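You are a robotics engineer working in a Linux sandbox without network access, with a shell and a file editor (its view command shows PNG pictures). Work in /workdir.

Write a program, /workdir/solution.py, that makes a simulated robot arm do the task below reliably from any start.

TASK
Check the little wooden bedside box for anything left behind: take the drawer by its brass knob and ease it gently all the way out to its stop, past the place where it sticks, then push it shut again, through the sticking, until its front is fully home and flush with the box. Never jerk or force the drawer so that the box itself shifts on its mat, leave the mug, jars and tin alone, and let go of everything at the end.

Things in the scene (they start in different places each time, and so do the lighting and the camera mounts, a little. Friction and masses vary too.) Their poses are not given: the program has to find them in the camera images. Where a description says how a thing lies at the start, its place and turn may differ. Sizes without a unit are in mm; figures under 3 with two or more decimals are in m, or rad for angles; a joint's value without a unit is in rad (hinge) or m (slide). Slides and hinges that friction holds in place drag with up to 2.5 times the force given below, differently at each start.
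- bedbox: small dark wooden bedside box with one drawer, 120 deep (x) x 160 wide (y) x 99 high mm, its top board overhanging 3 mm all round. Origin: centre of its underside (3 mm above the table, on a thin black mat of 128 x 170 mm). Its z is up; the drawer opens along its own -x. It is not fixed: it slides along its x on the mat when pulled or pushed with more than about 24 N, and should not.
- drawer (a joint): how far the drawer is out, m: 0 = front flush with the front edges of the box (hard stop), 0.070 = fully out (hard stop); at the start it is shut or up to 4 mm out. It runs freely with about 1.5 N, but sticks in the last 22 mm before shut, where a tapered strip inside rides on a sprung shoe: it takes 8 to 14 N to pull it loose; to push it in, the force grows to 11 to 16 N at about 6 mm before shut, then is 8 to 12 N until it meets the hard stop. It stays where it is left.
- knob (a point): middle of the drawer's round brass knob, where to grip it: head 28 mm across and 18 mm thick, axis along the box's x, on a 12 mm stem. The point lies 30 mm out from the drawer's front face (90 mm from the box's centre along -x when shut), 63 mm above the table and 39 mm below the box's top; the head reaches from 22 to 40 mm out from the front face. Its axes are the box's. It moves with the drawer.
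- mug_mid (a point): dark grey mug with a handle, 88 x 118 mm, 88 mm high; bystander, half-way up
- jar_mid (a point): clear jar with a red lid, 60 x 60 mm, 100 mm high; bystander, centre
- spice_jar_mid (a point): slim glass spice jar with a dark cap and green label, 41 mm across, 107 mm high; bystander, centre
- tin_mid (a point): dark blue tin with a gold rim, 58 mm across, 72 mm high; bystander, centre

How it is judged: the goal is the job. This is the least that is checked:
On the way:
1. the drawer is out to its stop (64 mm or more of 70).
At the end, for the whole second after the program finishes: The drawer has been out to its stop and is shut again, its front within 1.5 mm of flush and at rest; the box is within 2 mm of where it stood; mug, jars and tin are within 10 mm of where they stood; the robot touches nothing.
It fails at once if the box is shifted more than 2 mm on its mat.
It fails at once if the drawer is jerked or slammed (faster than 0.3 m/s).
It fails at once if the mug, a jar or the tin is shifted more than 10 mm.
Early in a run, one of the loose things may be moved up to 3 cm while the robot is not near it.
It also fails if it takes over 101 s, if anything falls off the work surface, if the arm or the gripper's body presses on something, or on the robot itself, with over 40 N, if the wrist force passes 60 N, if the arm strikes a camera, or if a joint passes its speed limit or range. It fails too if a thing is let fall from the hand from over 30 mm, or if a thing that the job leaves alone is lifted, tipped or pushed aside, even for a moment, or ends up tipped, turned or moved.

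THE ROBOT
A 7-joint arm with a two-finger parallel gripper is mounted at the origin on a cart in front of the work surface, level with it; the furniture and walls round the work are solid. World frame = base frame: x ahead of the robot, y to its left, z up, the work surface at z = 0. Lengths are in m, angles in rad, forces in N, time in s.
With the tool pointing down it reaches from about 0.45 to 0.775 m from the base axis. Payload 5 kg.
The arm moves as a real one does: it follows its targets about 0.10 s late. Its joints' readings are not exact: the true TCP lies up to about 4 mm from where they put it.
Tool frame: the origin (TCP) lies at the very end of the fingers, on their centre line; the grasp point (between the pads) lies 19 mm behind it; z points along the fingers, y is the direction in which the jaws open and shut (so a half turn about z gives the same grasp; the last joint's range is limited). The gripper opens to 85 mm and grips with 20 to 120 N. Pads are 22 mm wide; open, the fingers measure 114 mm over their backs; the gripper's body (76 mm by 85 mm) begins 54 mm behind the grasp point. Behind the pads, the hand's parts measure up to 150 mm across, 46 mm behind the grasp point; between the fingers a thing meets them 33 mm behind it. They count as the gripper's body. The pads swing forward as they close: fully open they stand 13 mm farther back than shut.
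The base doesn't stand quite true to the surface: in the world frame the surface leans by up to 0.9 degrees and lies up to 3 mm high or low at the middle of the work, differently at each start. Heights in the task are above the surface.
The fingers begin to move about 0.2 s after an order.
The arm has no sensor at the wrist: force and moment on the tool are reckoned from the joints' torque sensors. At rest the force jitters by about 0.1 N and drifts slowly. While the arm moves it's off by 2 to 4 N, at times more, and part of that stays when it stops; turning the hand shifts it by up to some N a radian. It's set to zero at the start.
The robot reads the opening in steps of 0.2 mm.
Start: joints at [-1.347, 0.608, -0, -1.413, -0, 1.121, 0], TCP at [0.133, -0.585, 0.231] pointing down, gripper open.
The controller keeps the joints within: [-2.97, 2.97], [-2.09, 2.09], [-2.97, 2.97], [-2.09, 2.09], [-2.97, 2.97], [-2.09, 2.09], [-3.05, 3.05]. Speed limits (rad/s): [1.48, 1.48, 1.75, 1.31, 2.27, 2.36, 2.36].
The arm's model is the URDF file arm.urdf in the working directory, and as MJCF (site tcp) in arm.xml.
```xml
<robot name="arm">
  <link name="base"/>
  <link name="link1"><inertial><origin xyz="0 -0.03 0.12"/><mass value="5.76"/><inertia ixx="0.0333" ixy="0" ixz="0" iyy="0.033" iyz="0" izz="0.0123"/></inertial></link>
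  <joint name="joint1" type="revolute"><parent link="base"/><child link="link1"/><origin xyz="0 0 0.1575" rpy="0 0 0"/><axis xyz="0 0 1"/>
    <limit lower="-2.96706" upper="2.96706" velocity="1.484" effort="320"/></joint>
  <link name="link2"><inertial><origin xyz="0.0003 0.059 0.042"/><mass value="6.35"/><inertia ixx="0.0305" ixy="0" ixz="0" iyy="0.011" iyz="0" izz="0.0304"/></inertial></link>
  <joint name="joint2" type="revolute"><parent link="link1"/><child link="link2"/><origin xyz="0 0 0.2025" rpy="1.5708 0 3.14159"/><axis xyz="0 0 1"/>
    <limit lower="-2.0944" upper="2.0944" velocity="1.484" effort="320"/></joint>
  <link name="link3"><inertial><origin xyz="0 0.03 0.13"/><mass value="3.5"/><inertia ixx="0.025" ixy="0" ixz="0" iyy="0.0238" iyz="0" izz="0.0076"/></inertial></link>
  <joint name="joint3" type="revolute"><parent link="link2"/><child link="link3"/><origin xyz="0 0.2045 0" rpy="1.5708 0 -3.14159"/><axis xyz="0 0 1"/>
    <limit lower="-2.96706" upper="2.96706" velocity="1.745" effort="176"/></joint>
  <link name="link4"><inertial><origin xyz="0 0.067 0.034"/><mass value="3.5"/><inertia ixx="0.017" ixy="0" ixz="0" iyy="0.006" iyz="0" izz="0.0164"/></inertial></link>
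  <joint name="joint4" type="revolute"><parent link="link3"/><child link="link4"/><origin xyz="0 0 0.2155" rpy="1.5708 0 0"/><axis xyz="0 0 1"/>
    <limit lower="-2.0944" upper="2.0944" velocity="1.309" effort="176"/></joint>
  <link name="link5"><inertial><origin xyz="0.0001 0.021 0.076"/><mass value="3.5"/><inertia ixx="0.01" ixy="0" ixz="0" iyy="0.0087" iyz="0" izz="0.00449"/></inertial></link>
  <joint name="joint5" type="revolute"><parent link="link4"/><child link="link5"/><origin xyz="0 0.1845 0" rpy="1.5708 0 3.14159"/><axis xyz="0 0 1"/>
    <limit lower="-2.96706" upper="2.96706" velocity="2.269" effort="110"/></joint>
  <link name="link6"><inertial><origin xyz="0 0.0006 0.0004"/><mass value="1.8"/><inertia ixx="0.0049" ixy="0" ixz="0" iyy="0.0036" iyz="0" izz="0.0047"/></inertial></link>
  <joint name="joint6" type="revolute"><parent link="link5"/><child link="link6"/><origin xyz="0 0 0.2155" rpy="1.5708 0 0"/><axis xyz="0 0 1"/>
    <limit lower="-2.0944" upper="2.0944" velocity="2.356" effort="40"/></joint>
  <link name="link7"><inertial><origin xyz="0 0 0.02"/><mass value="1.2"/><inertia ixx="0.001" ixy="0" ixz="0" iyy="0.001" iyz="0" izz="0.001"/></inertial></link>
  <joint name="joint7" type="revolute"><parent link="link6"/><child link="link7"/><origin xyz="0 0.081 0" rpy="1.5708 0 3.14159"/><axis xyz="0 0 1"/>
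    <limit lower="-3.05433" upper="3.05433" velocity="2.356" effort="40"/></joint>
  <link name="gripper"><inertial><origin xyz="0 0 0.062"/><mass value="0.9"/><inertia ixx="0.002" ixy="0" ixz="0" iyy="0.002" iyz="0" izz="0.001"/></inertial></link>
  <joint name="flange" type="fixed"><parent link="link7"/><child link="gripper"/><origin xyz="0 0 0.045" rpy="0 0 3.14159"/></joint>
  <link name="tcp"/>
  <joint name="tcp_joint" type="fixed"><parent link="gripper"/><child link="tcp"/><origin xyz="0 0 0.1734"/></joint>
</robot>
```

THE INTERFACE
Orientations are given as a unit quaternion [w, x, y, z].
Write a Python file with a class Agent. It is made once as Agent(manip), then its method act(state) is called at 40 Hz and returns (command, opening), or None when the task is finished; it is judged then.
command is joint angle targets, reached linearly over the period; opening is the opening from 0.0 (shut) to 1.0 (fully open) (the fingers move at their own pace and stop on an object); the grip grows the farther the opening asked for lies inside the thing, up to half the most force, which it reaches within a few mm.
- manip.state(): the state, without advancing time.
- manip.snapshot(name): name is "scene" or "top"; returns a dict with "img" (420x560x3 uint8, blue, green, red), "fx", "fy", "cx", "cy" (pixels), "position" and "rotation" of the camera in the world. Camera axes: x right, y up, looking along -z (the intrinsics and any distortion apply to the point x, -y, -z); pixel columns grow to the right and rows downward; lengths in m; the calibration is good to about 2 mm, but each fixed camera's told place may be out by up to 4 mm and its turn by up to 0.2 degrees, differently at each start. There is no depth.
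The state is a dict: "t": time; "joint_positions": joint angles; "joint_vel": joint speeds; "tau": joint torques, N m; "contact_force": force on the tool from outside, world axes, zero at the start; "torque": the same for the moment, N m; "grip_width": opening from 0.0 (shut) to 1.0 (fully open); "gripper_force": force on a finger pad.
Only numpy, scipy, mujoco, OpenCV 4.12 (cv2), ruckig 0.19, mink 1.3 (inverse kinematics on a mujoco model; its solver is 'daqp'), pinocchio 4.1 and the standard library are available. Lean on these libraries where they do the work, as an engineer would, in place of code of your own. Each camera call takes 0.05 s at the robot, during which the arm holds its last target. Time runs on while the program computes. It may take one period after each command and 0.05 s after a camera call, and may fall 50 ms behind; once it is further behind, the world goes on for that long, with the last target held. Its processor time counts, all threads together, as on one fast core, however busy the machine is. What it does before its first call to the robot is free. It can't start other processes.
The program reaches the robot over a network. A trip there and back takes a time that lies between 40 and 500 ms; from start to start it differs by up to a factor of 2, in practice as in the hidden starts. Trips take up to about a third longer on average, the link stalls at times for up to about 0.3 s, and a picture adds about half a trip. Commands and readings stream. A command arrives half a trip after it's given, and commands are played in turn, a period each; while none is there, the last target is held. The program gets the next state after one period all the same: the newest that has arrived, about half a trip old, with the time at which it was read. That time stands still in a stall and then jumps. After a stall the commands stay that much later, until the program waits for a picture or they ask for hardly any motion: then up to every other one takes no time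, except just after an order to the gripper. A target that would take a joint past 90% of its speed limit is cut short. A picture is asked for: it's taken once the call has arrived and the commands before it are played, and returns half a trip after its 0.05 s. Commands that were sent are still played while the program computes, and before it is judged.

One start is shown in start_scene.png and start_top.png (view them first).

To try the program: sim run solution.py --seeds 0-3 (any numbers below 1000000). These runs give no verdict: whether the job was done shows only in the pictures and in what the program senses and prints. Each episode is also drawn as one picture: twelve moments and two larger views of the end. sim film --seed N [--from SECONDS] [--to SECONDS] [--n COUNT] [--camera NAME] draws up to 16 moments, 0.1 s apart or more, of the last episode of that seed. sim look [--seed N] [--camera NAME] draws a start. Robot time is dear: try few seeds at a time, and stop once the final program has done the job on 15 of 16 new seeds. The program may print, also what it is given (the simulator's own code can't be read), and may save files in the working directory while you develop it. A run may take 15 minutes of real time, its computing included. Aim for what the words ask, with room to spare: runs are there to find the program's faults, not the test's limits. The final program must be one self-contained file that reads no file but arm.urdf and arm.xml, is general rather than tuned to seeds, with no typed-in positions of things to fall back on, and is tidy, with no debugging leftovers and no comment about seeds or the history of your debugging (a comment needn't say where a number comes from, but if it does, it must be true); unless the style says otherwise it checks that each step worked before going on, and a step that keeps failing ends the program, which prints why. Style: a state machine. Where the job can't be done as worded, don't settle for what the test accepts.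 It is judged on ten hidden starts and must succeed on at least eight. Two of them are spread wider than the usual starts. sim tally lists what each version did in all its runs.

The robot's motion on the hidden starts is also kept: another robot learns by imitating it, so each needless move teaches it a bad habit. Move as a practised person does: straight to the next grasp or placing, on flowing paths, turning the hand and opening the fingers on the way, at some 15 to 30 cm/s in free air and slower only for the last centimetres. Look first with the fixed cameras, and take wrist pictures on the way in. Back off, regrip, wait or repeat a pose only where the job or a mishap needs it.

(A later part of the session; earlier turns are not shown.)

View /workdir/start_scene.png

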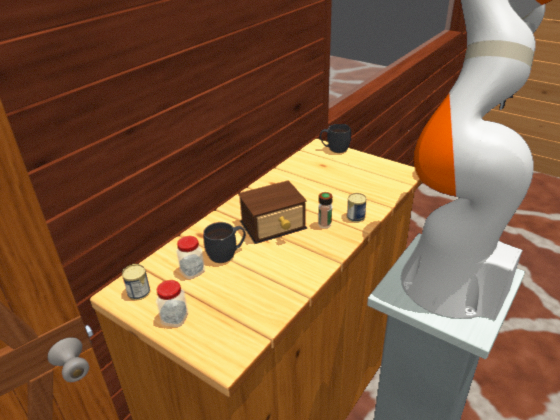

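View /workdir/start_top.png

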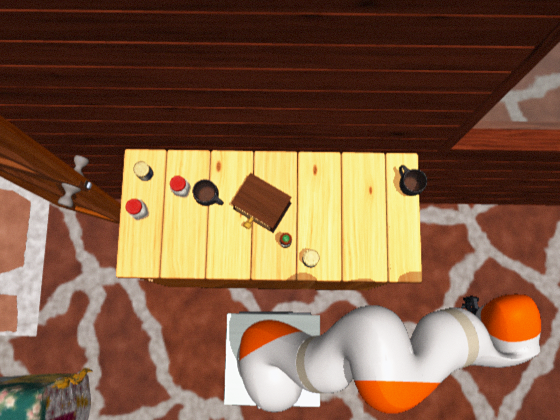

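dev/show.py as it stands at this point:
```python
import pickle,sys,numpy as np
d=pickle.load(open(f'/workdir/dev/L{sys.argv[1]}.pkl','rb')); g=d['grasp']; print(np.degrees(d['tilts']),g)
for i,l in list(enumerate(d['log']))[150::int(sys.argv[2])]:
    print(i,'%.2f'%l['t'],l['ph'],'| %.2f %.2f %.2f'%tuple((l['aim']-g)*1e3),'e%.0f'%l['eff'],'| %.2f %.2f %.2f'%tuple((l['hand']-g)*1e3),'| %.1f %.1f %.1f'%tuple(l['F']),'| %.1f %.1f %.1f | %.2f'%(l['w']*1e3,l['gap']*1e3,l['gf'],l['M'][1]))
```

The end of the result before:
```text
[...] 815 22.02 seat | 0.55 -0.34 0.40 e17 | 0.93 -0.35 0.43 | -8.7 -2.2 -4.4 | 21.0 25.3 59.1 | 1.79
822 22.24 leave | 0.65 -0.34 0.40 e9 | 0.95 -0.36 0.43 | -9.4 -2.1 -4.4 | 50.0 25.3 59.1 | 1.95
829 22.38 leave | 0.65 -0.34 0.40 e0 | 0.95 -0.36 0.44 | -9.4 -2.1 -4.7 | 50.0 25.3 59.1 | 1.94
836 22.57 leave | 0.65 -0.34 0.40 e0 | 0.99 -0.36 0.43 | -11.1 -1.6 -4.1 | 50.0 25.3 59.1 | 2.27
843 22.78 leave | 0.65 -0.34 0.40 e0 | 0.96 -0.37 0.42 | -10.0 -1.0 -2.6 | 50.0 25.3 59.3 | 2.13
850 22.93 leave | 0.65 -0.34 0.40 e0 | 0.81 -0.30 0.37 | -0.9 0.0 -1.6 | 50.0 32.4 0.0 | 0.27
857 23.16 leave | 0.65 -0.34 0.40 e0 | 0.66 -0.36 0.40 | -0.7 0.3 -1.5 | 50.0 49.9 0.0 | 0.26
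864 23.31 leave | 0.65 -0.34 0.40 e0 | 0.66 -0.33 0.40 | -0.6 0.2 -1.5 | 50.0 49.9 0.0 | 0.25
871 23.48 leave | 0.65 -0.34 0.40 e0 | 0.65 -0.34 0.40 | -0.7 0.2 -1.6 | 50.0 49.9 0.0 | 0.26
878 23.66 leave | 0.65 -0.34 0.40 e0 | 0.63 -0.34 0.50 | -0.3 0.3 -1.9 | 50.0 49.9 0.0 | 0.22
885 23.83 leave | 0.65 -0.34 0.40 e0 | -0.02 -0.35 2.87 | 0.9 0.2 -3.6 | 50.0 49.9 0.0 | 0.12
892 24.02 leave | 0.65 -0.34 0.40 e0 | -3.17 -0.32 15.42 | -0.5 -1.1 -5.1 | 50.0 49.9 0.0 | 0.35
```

```bash
cd /workdir; python dev/show.py 6 1 | sed -n '575,645p'; python dev/show.py 7 1 | sed -n '655,695p'
```

View /workdir/pics/film_23_7.png

```text
723 19.54 seat | 0.05 -2.46 0.56 e13 | -4.01 -2.53 0.57 | -8.8 -3.2 -3.2 | 21.0 25.3 61.2 | 2.64
724 19.57 seat | 0.05 -2.46 0.56 e14 | -3.60 -2.53 0.57 | -8.4 -3.4 -3.2 | 21.0 25.3 61.2 | 2.61
725 19.59 seat | 0.05 -2.46 0.56 e14 | -3.21 -2.54 0.57 | -8.2 -3.5 -3.3 | 21.0 25.3 61.2 | 2.61
726 19.62 seat | 0.05 -2.46 0.56 e14 | -2.84 -2.53 0.57 | -8.1 -3.5 -3.4 | 21.0 25.3 61.2 | 2.58
727 19.64 seat | 0.05 -2.47 0.56 e15 | -2.50 -2.54 0.57 | -8.1 -3.5 -3.6 | 21.0 25.3 61.2 | 2.54
728 19.67 seat | 0.05 -2.47 0.56 e16 | -2.19 -2.54 0.57 | -7.8 -3.2 -3.4 | 21.0 25.3 61.2 | 2.53
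729 19.69 seat | 0.05 -2.47 0.56 e16 | -1.91 -2.54 0.56 | -7.8 -3.4 -3.3 | 21.0 25.3 61.2 | 2.50
730 19.72 seat | 0.05 -2.48 0.56 e16 | -1.65 -2.54 0.57 | -8.6 -3.6 -2.9 | 21.0 25.3 61.2 | 2.67
731 19.73 seat | 0.05 -2.48 0.56 e17 | -1.57 -2.55 0.57 | -7.9 -3.6 -3.3 | 21.0 25.3 61.2 | 2.53
732 19.73 seat | 0.05 -2.48 0.56 e17 | -1.57 -2.55 0.57 | -7.9 -3.6 -3.3 | 21.0 25.3 61.2 | 2.53
733 19.73 seat | 0.05 -2.48 0.56 e17 | -1.57 -2.55 0.57 | -7.9 -3.6 -3.3 | 21.0 25.3 61.2 | 2.53
734 19.74 seat | 0.05 -2.49 0.56 e17 | -1.41 -2.54 0.57 | -7.9 -3.5 -3.1 | 21.0 25.3 61.2 | 2.57
735 19.77 seat | 0.05 -2.49 0.56 e17 | -1.20 -2.56 0.57 | -7.8 -3.5 -2.9 | 21.0 25.3 61.2 | 2.55
736 19.79 seat | 0.05 -2.49 0.57 e17 | -1.00 -2.55 0.57 | -7.7 -3.1 -3.1 | 21.0 25.3 61.2 | 2.58
737 19.82 seat | 0.05 -2.49 0.57 e17 | -0.84 -2.55 0.57 | -8.2 -3.3 -2.7 | 21.0 25.3 61.2 | 2.62
738 19.84 seat | 0.05 -2.50 0.57 e17 | -0.67 -2.55 0.57 | -7.7 -3.1 -3.1 | 21.0 25.3 61.2 | 2.58
739 19.87 seat | 0.05 -2.50 0.57 e17 | -0.54 -2.55 0.57 | -8.0 -2.9 -2.9 | 21.0 25.3 61.2 | 2.63
740 19.89 seat | 0.05 -2.50 0.57 e17 | -0.42 -2.56 0.57 | -7.5 -2.8 -2.8 | 21.0 25.3 61.2 | 2.54
741 20.01 seat | 0.05 -2.50 0.57 e17 | 0.04 -2.56 0.57 | -7.4 -2.5 -3.7 | 21.0 25.3 61.1 | 2.53
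742 20.03 seat | 0.05 -2.51 0.57 e17 | 0.12 -2.57 0.58 | -7.6 -2.4 -3.8 | 21.0 25.3 61.1 | 2.60
743 20.06 seat | 0.05 -2.51 0.57 e17 | 0.19 -2.57 0.58 | -8.0 -2.1 -4.5 | 21.0 25.3 61.0 | 2.63
744 20.08 seat | 0.05 -2.51 0.57 e17 | 0.26 -2.57 0.59 | -8.4 -2.0 -4.8 | 21.0 25.3 61.0 | 2.72
745 20.11 seat | 0.05 -2.51 0.57 e17 | 0.32 -2.57 0.61 | -8.5 -1.9 -5.4 | 21.0 25.3 60.9 | 2.76
746 20.13 seat | 0.08 -2.52 0.57 e17 | 0.38 -2.57 0.62 | -7.2 -1.9 -6.7 | 21.0 25.3 60.8 | 2.58
747 20.15 seat | 0.13 -2.52 0.57 e17 | 0.43 -2.58 0.63 | -7.2 -1.6 -7.4 | 21.0 25.3 60.7 | 2.59
748 20.15 seat | 0.13 -2.52 0.58 e17 | 0.43 -2.58 0.63 | -7.2 -1.6 -7.4 | 21.0 25.3 60.7 | 2.59
749 20.15 seat | 0.13 -2.52 0.58 e17 | 0.43 -2.58 0.63 | -7.2 -1.6 -7.4 | 21.0 25.3 60.7 | 2.59
750 20.15 seat | 0.13 -2.53 0.58 e17 | 0.43 -2.58 0.63 | -7.2 -1.6 -7.4 | 21.0 25.3 60.7 | 2.59
751 20.15 seat | 0.13 -2.53 0.58 e17 | 0.43 -2.58 0.63 | -7.2 -1.6 -7.4 | 21.0 25.3 60.7 | 2.59
752 20.15 seat | 0.13 -2.53 0.59 e17 | 0.43 -2.58 0.63 | -7.2 -1.6 -7.4 | 21.0 25.3 60.7 | 2.59
753 20.15 seat | 0.13 -2.53 0.59 e17 | 0.43 -2.58 0.63 | -7.2 -1.6 -7.4 | 21.0 25.3 60.7 | 2.59
754 20.33 seat | 0.18 -2.53 0.59 e17 | 0.63 -2.58 0.65 | -7.6 -1.8 -9.0 | 21.0 25.3 60.5 | 2.74
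755 20.36 seat | 0.23 -2.54 0.59 e17 | 0.64 -2.57 0.66 | -7.8 -1.8 -9.2 | 21.0 25.3 60.5 | 2.77
756 20.38 seat | 0.28 -2.54 0.60 e17 | 0.65 -2.58 0.66 | -7.8 -1.7 -9.3 | 21.0 25.3 60.5 | 2.79
757 20.41 seat | 0.33 -2.54 0.60 e17 | 0.65 -2.58 0.66 | -8.0 -1.7 -9.4 | 21.0 25.3 60.5 | 2.82
758 20.43 seat | 0.35 -2.54 0.60 e17 | 0.65 -2.58 0.66 | -8.0 -1.7 -9.3 | 21.0 25.3 60.5 | 2.82
759 20.45 seat | 0.36 -2.54 0.60 e17 | 0.66 -2.58 0.66 | -8.0 -1.6 -9.4 | 21.0 25.3 60.5 | 2.83
760 20.45 seat | 0.36 -2.55 0.61 e17 | 0.66 -2.58 0.66 | -8.0 -1.6 -9.4 | 21.0 25.3 60.5 | 2.83
761 20.47 seat | 0.36 -2.55 0.61 e17 | 0.66 -2.58 0.66 | -8.0 -1.6 -9.3 | 21.0 25.3 60.5 | 2.82
762 20.49 seat | 0.37 -2.55 0.61 e17 | 0.67 -2.58 0.66 | -8.1 -1.6 -9.3 | 21.0 25.3 60.5 | 2.84
763 20.52 seat | 0.37 -2.55 0.61 e17 | 0.67 -2.59 0.66 | -8.1 -1.6 -9.4 | 21.0 25.3 60.5 | 2.84
764 20.54 seat | 0.37 -2.55 0.61 e17 | 0.67 -2.59 0.66 | -8.1 -1.7 -9.3 | 21.0 25.3 60.5 | 2.83
765 20.57 seat | 0.37 -2.55 0.62 e17 | 0.67 -2.59 0.66 | -8.0 -1.6 -9.4 | 21.0 25.3 60.5 | 2.84
766 20.59 seat | 0.37 -2.55 0.62 e17 | 0.67 -2.59 0.66 | -8.0 -1.5 -9.3 | 21.0 25.3 60.5 | 2.83
767 20.62 seat | 0.37 -2.56 0.62 e17 | 0.66 -2.59 0.65 | -8.0 -1.6 -9.4 | 21.0 25.3 60.5 | 2.84
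768 20.69 seat | 0.38 -2.56 0.62 e17 | 0.68 -2.58 0.66 | -8.2 -1.4 -9.4 | 21.0 25.3 60.5 | 2.87
769 20.72 seat | 0.39 -2.56 0.62 e17 | 0.69 -2.59 0.66 | -8.4 -1.4 -9.3 | 21.0 25.3 60.5 | 2.91
770 20.74 seat | 0.39 -2.56 0.63 e17 | 0.69 -2.59 0.67 | -8.4 -1.3 -9.3 | 21.0 25.3 60.5 | 2.92
771 20.77 seat | 0.40 -2.56 0.63 e17 | 0.70 -2.59 0.66 | -8.4 -1.2 -9.4 | 21.0 25.3 60.5 | 2.93
772 20.79 seat | 0.41 -2.56 0.63 e17 | 0.71 -2.59 0.67 | -7.9 -1.2 -9.8 | 21.0 25.3 60.5 | 2.78
773 20.82 leave | 0.41 -2.56 0.63 e15 | 0.74 -2.60 0.67 | -8.6 -1.2 -9.6 | 50.0 25.3 60.4 | 2.96
774 20.84 leave | 0.41 -2.56 0.63 e13 | 0.74 -2.60 0.66 | -9.2 -1.1 -8.9 | 50.0 25.3 60.5 | 3.05
775 20.87 leave | 0.41 -2.56 0.63 e11 | 0.74 -2.60 0.65 | -9.8 -1.3 -8.3 | 50.0 25.3 60.6 | 3.16
776 20.89 leave | 0.41 -2.56 0.63 e9 | 0.74 -2.60 0.65 | -10.5 -1.3 -7.8 | 50.0 25.3 60.6 | 3.24
777 20.92 leave | 0.41 -2.56 0.63 e7 | 0.75 -2.61 0.65 | -10.8 -1.2 -7.3 | 50.0 25.3 60.7 | 3.30
778 20.94 leave | 0.41 -2.56 0.63 e5 | 0.75 -2.60 0.65 | -11.0 -1.2 -7.3 | 50.0 25.3 60.7 | 3.32
779 20.97 leave | 0.41 -2.56 0.63 e3 | 0.76 -2.61 0.65 | -11.3 -1.2 -7.1 | 50.0 25.3 60.7 | 3.35
780 20.99 leave | 0.41 -2.56 0.63 e1 | 0.76 -2.61 0.65 | -11.2 -1.2 -7.2 | 50.0 25.3 60.7 | 3.37
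781 21.00 leave | 0.41 -2.56 0.63 e0 | 0.76 -2.61 0.65 | -11.3 -1.2 -7.2 | 50.0 25.3 60.7 | 3.37
782 21.02 leave | 0.41 -2.56 0.63 e0 | 0.76 -2.61 0.65 | -11.2 -1.2 -7.3 | 50.0 25.3 60.7 | 3.37
783 21.04 leave | 0.41 -2.56 0.63 e0 | 0.77 -2.60 0.66 | -11.1 -1.2 -7.4 | 50.0 25.3 60.7 | 3.36
784 21.07 leave | 0.41 -2.56 0.63 e0 | 0.78 -2.60 0.66 | -11.0 -1.1 -7.5 | 50.0 25.3 60.7 | 3.34
785 21.09 leave | 0.41 -2.56 0.63 e0 | 0.78 -2.60 0.66 | -10.9 -1.1 -7.6 | 50.0 25.3 60.7 | 3.34
786 21.12 leave | 0.41 -2.56 0.63 e0 | 0.79 -2.60 0.66 | -10.8 -1.2 -7.7 | 50.0 25.3 60.7 | 3.30
787 21.14 leave | 0.41 -2.56 0.63 e0 | 0.79 -2.61 0.66 | -10.7 -1.0 -7.8 | 50.0 25.3 60.7 | 3.29
788 21.17 leave | 0.41 -2.56 0.63 e0 | 0.79 -2.61 0.66 | -10.8 -1.1 -7.9 | 50.0 25.3 60.7 | 3.31
789 21.21 leave | 0.41 -2.56 0.63 e0 | 0.79 -2.61 0.66 | -10.9 -1.1 -7.9 | 50.0 25.3 60.7 | 3.34
790 21.23 leave | 0.41 -2.56 0.63 e0 | 0.79 -2.61 0.66 | -11.0 -1.1 -7.8 | 50.0 25.3 60.7 | 3.35
791 21.26 leave | 0.41 -2.56 0.63 e0 | 0.79 -2.60 0.66 | -11.0 -0.9 -7.8 | 50.0 25.3 60.7 | 3.35
792 21.28 leave | 0.41 -2.56 0.63 e0 | 0.79 -2.60 0.66 | -11.0 -1.0 -7.7 | 50.0 25.3 60.7 | 3.35
793 21.31 leave | 0.41 -2.56 0.63 e0 | 0.77 -2.61 0.65 | -10.5 -1.0 -7.6 | 50.0 25.3 60.7 | 3.26
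803 21.68 seat | 0.19 -0.33 0.38 e17 | 0.49 -0.34 0.41 | -7.2 -2.9 -4.3 | 21.0 25.3 59.0 | 1.47
804 21.70 seat | 0.20 -0.33 0.38 e17 | 0.50 -0.34 0.42 | -7.4 -2.9 -4.3 | 21.0 25.3 59.0 | 1.50
805 21.73 seat | 0.21 -0.33 0.38 e17 | 0.51 -0.34 0.42 | -7.5 -2.8 -4.2 | 21.0 25.3 59.0 | 1.52
806 21.75 seat | 0.21 -0.33 0.38 e17 | 0.51 -0.34 0.41 | -7.7 -2.7 -4.2 | 21.0 25.3 59.0 | 1.56
807 21.77 seat | 0.23 -0.33 0.39 e17 | 0.53 -0.34 0.42 | -7.9 -2.7 -4.2 | 21.0 25.3 59.1 | 1.61
808 21.80 seat | 0.24 -0.33 0.39 e17 | 0.54 -0.34 0.42 | -8.1 -2.7 -4.1 | 21.0 25.3 59.1 | 1.65
809 21.82 seat | 0.25 -0.33 0.39 e17 | 0.55 -0.35 0.41 | -7.6 -2.7 -4.0 | 21.0 25.3 59.1 | 1.54
810 21.98 seat | 0.30 -0.33 0.39 e17 | 0.85 -0.35 0.43 | -6.9 -2.6 -4.9 | 21.0 25.3 59.1 | 1.46
811 22.00 seat | 0.35 -0.33 0.39 e17 | 0.92 -0.35 0.43 | -8.3 -2.4 -4.6 | 21.0 25.3 59.1 | 1.72
812 22.02 seat | 0.40 -0.34 0.39 e17 | 0.93 -0.35 0.43 | -8.7 -2.2 -4.4 | 21.0 25.3 59.1 | 1.79
813 22.02 seat | 0.45 -0.34 0.39 e17 | 0.93 -0.35 0.43 | -8.7 -2.2 -4.4 | 21.0 25.3 59.1 | 1.79
814 22.02 seat | 0.50 -0.34 0.40 e17 | 0.93 -0.35 0.43 | -8.7 -2.2 -4.4 | 21.0 25.3 59.1 | 1.79
815 22.02 seat | 0.55 -0.34 0.40 e17 | 0.93 -0.35 0.43 | -8.7 -2.2 -4.4 | 21.0 25.3 59.1 | 1.79
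816 22.02 seat | 0.60 -0.34 0.40 e17 | 0.93 -0.35 0.43 | -8.7 -2.2 -4.4 | 21.0 25.3 59.1 | 1.79
817 22.13 seat | 0.65 -0.34 0.40 e17 | 0.95 -0.35 0.43 | -9.3 -2.2 -4.2 | 21.0 25.3 59.1 | 1.95
818 22.16 seat | 0.65 -0.34 0.40 e17 | 0.95 -0.35 0.43 | -9.4 -2.2 -4.3 | 21.0 25.3 59.1 | 1.96
819 22.18 leave | 0.65 -0.34 0.40 e15 | 0.95 -0.36 0.43 | -9.4 -2.1 -4.3 | 50.0 25.3 59.1 | 1.95
820 22.21 leave | 0.65 -0.34 0.40 e13 | 0.95 -0.36 0.43 | -9.4 -2.1 -4.4 | 50.0 25.3 59.1 | 1.96
821 22.23 leave | 0.65 -0.34 0.40 e11 | 0.95 -0.35 0.43 | -9.5 -2.1 -4.5 | 50.0 25.3 59.1 | 1.95
822 22.24 leave | 0.65 -0.34 0.40 e9 | 0.95 -0.36 0.43 | -9.4 -2.1 -4.4 | 50.0 25.3 59.1 | 1.95
823 22.24 leave | 0.65 -0.34 0.40 e7 | 0.95 -0.36 0.43 | -9.4 -2.1 -4.4 | 50.0 25.3 59.1 | 1.95
824 22.26 leave | 0.65 -0.34 0.40 e5 | 0.95 -0.35 0.43 | -9.3 -2.0 -4.5 | 50.0 25.3 59.1 | 1.95
825 22.28 leave | 0.65 -0.34 0.40 e3 | 0.95 -0.36 0.43 | -9.4 -2.1 -4.6 | 50.0 25.3 59.1 | 1.94
826 22.31 leave | 0.65 -0.34 0.40 e1 | 0.95 -0.35 0.43 | -9.4 -2.1 -4.6 | 50.0 25.3 59.1 | 1.94
827 22.33 leave | 0.65 -0.34 0.40 e0 | 0.95 -0.36 0.43 | -9.4 -2.0 -4.6 | 50.0 25.3 59.1 | 1.94
828 22.36 leave | 0.65 -0.34 0.40 e0 | 0.95 -0.36 0.44 | -9.3 -2.1 -4.7 | 50.0 25.3 59.1 | 1.93
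829 22.38 leave | 0.65 -0.34 0.40 e0 | 0.95 -0.36 0.44 | -9.4 -2.1 -4.7 | 50.0 25.3 59.1 | 1.94
830 22.41 leave | 0.65 -0.34 0.40 e0 | 0.95 -0.36 0.43 | -9.3 -2.1 -4.6 | 50.0 25.3 59.1 | 1.93
831 22.43 leave | 0.65 -0.34 0.40 e0 | 0.95 -0.36 0.43 | -9.4 -2.1 -4.7 | 50.0 25.3 59.1 | 1.95
832 22.47 leave | 0.65 -0.34 0.40 e0 | 0.95 -0.36 0.44 | -9.6 -2.0 -4.9 | 50.0 25.3 59.1 | 1.97
833 22.49 leave | 0.65 -0.34 0.40 e0 | 0.96 -0.36 0.44 | -9.8 -2.0 -4.8 | 50.0 25.3 59.1 | 2.05
834 22.52 leave | 0.65 -0.34 0.40 e0 | 0.97 -0.36 0.43 | -10.4 -1.7 -4.6 | 50.0 25.3 59.1 | 2.15
835 22.54 leave | 0.65 -0.34 0.40 e0 | 0.98 -0.36 0.44 | -10.7 -1.8 -4.5 | 50.0 25.3 59.1 | 2.22
836 22.57 leave | 0.65 -0.34 0.40 e0 | 0.99 -0.36 0.43 | -11.1 -1.6 -4.1 | 50.0 25.3 59.1 | 2.27
837 22.59 leave | 0.65 -0.34 0.40 e0 | 1.00 -0.36 0.44 | -11.4 -1.5 -3.9 | 50.0 25.3 59.1 | 2.36
838 22.62 leave | 0.65 -0.34 0.40 e0 | 1.00 -0.36 0.43 | -11.7 -1.4 -3.8 | 50.0 25.3 59.1 | 2.42
839 22.64 leave | 0.65 -0.34 0.40 e0 | 1.02 -0.37 0.43 | -12.1 -1.2 -3.7 | 50.0 25.3 59.2 | 2.51
840 22.71 leave | 0.65 -0.34 0.40 e0 | 1.03 -0.37 0.43 | -12.8 -0.9 -3.1 | 50.0 25.3 59.2 | 2.68
841 22.73 leave | 0.65 -0.34 0.40 e0 | 1.01 -0.37 0.43 | -12.3 -1.0 -3.0 | 50.0 25.3 59.2 | 2.58
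842 22.76 leave | 0.65 -0.34 0.40 e0 | 0.99 -0.37 0.42 | -11.3 -1.1 -2.7 | 50.0 25.3 59.3 | 2.38
843 22.78 leave | 0.65 -0.34 0.40 e0 | 0.96 -0.37 0.42 | -10.0 -1.0 -2.6 | 50.0 25.3 59.3 | 2.13
```

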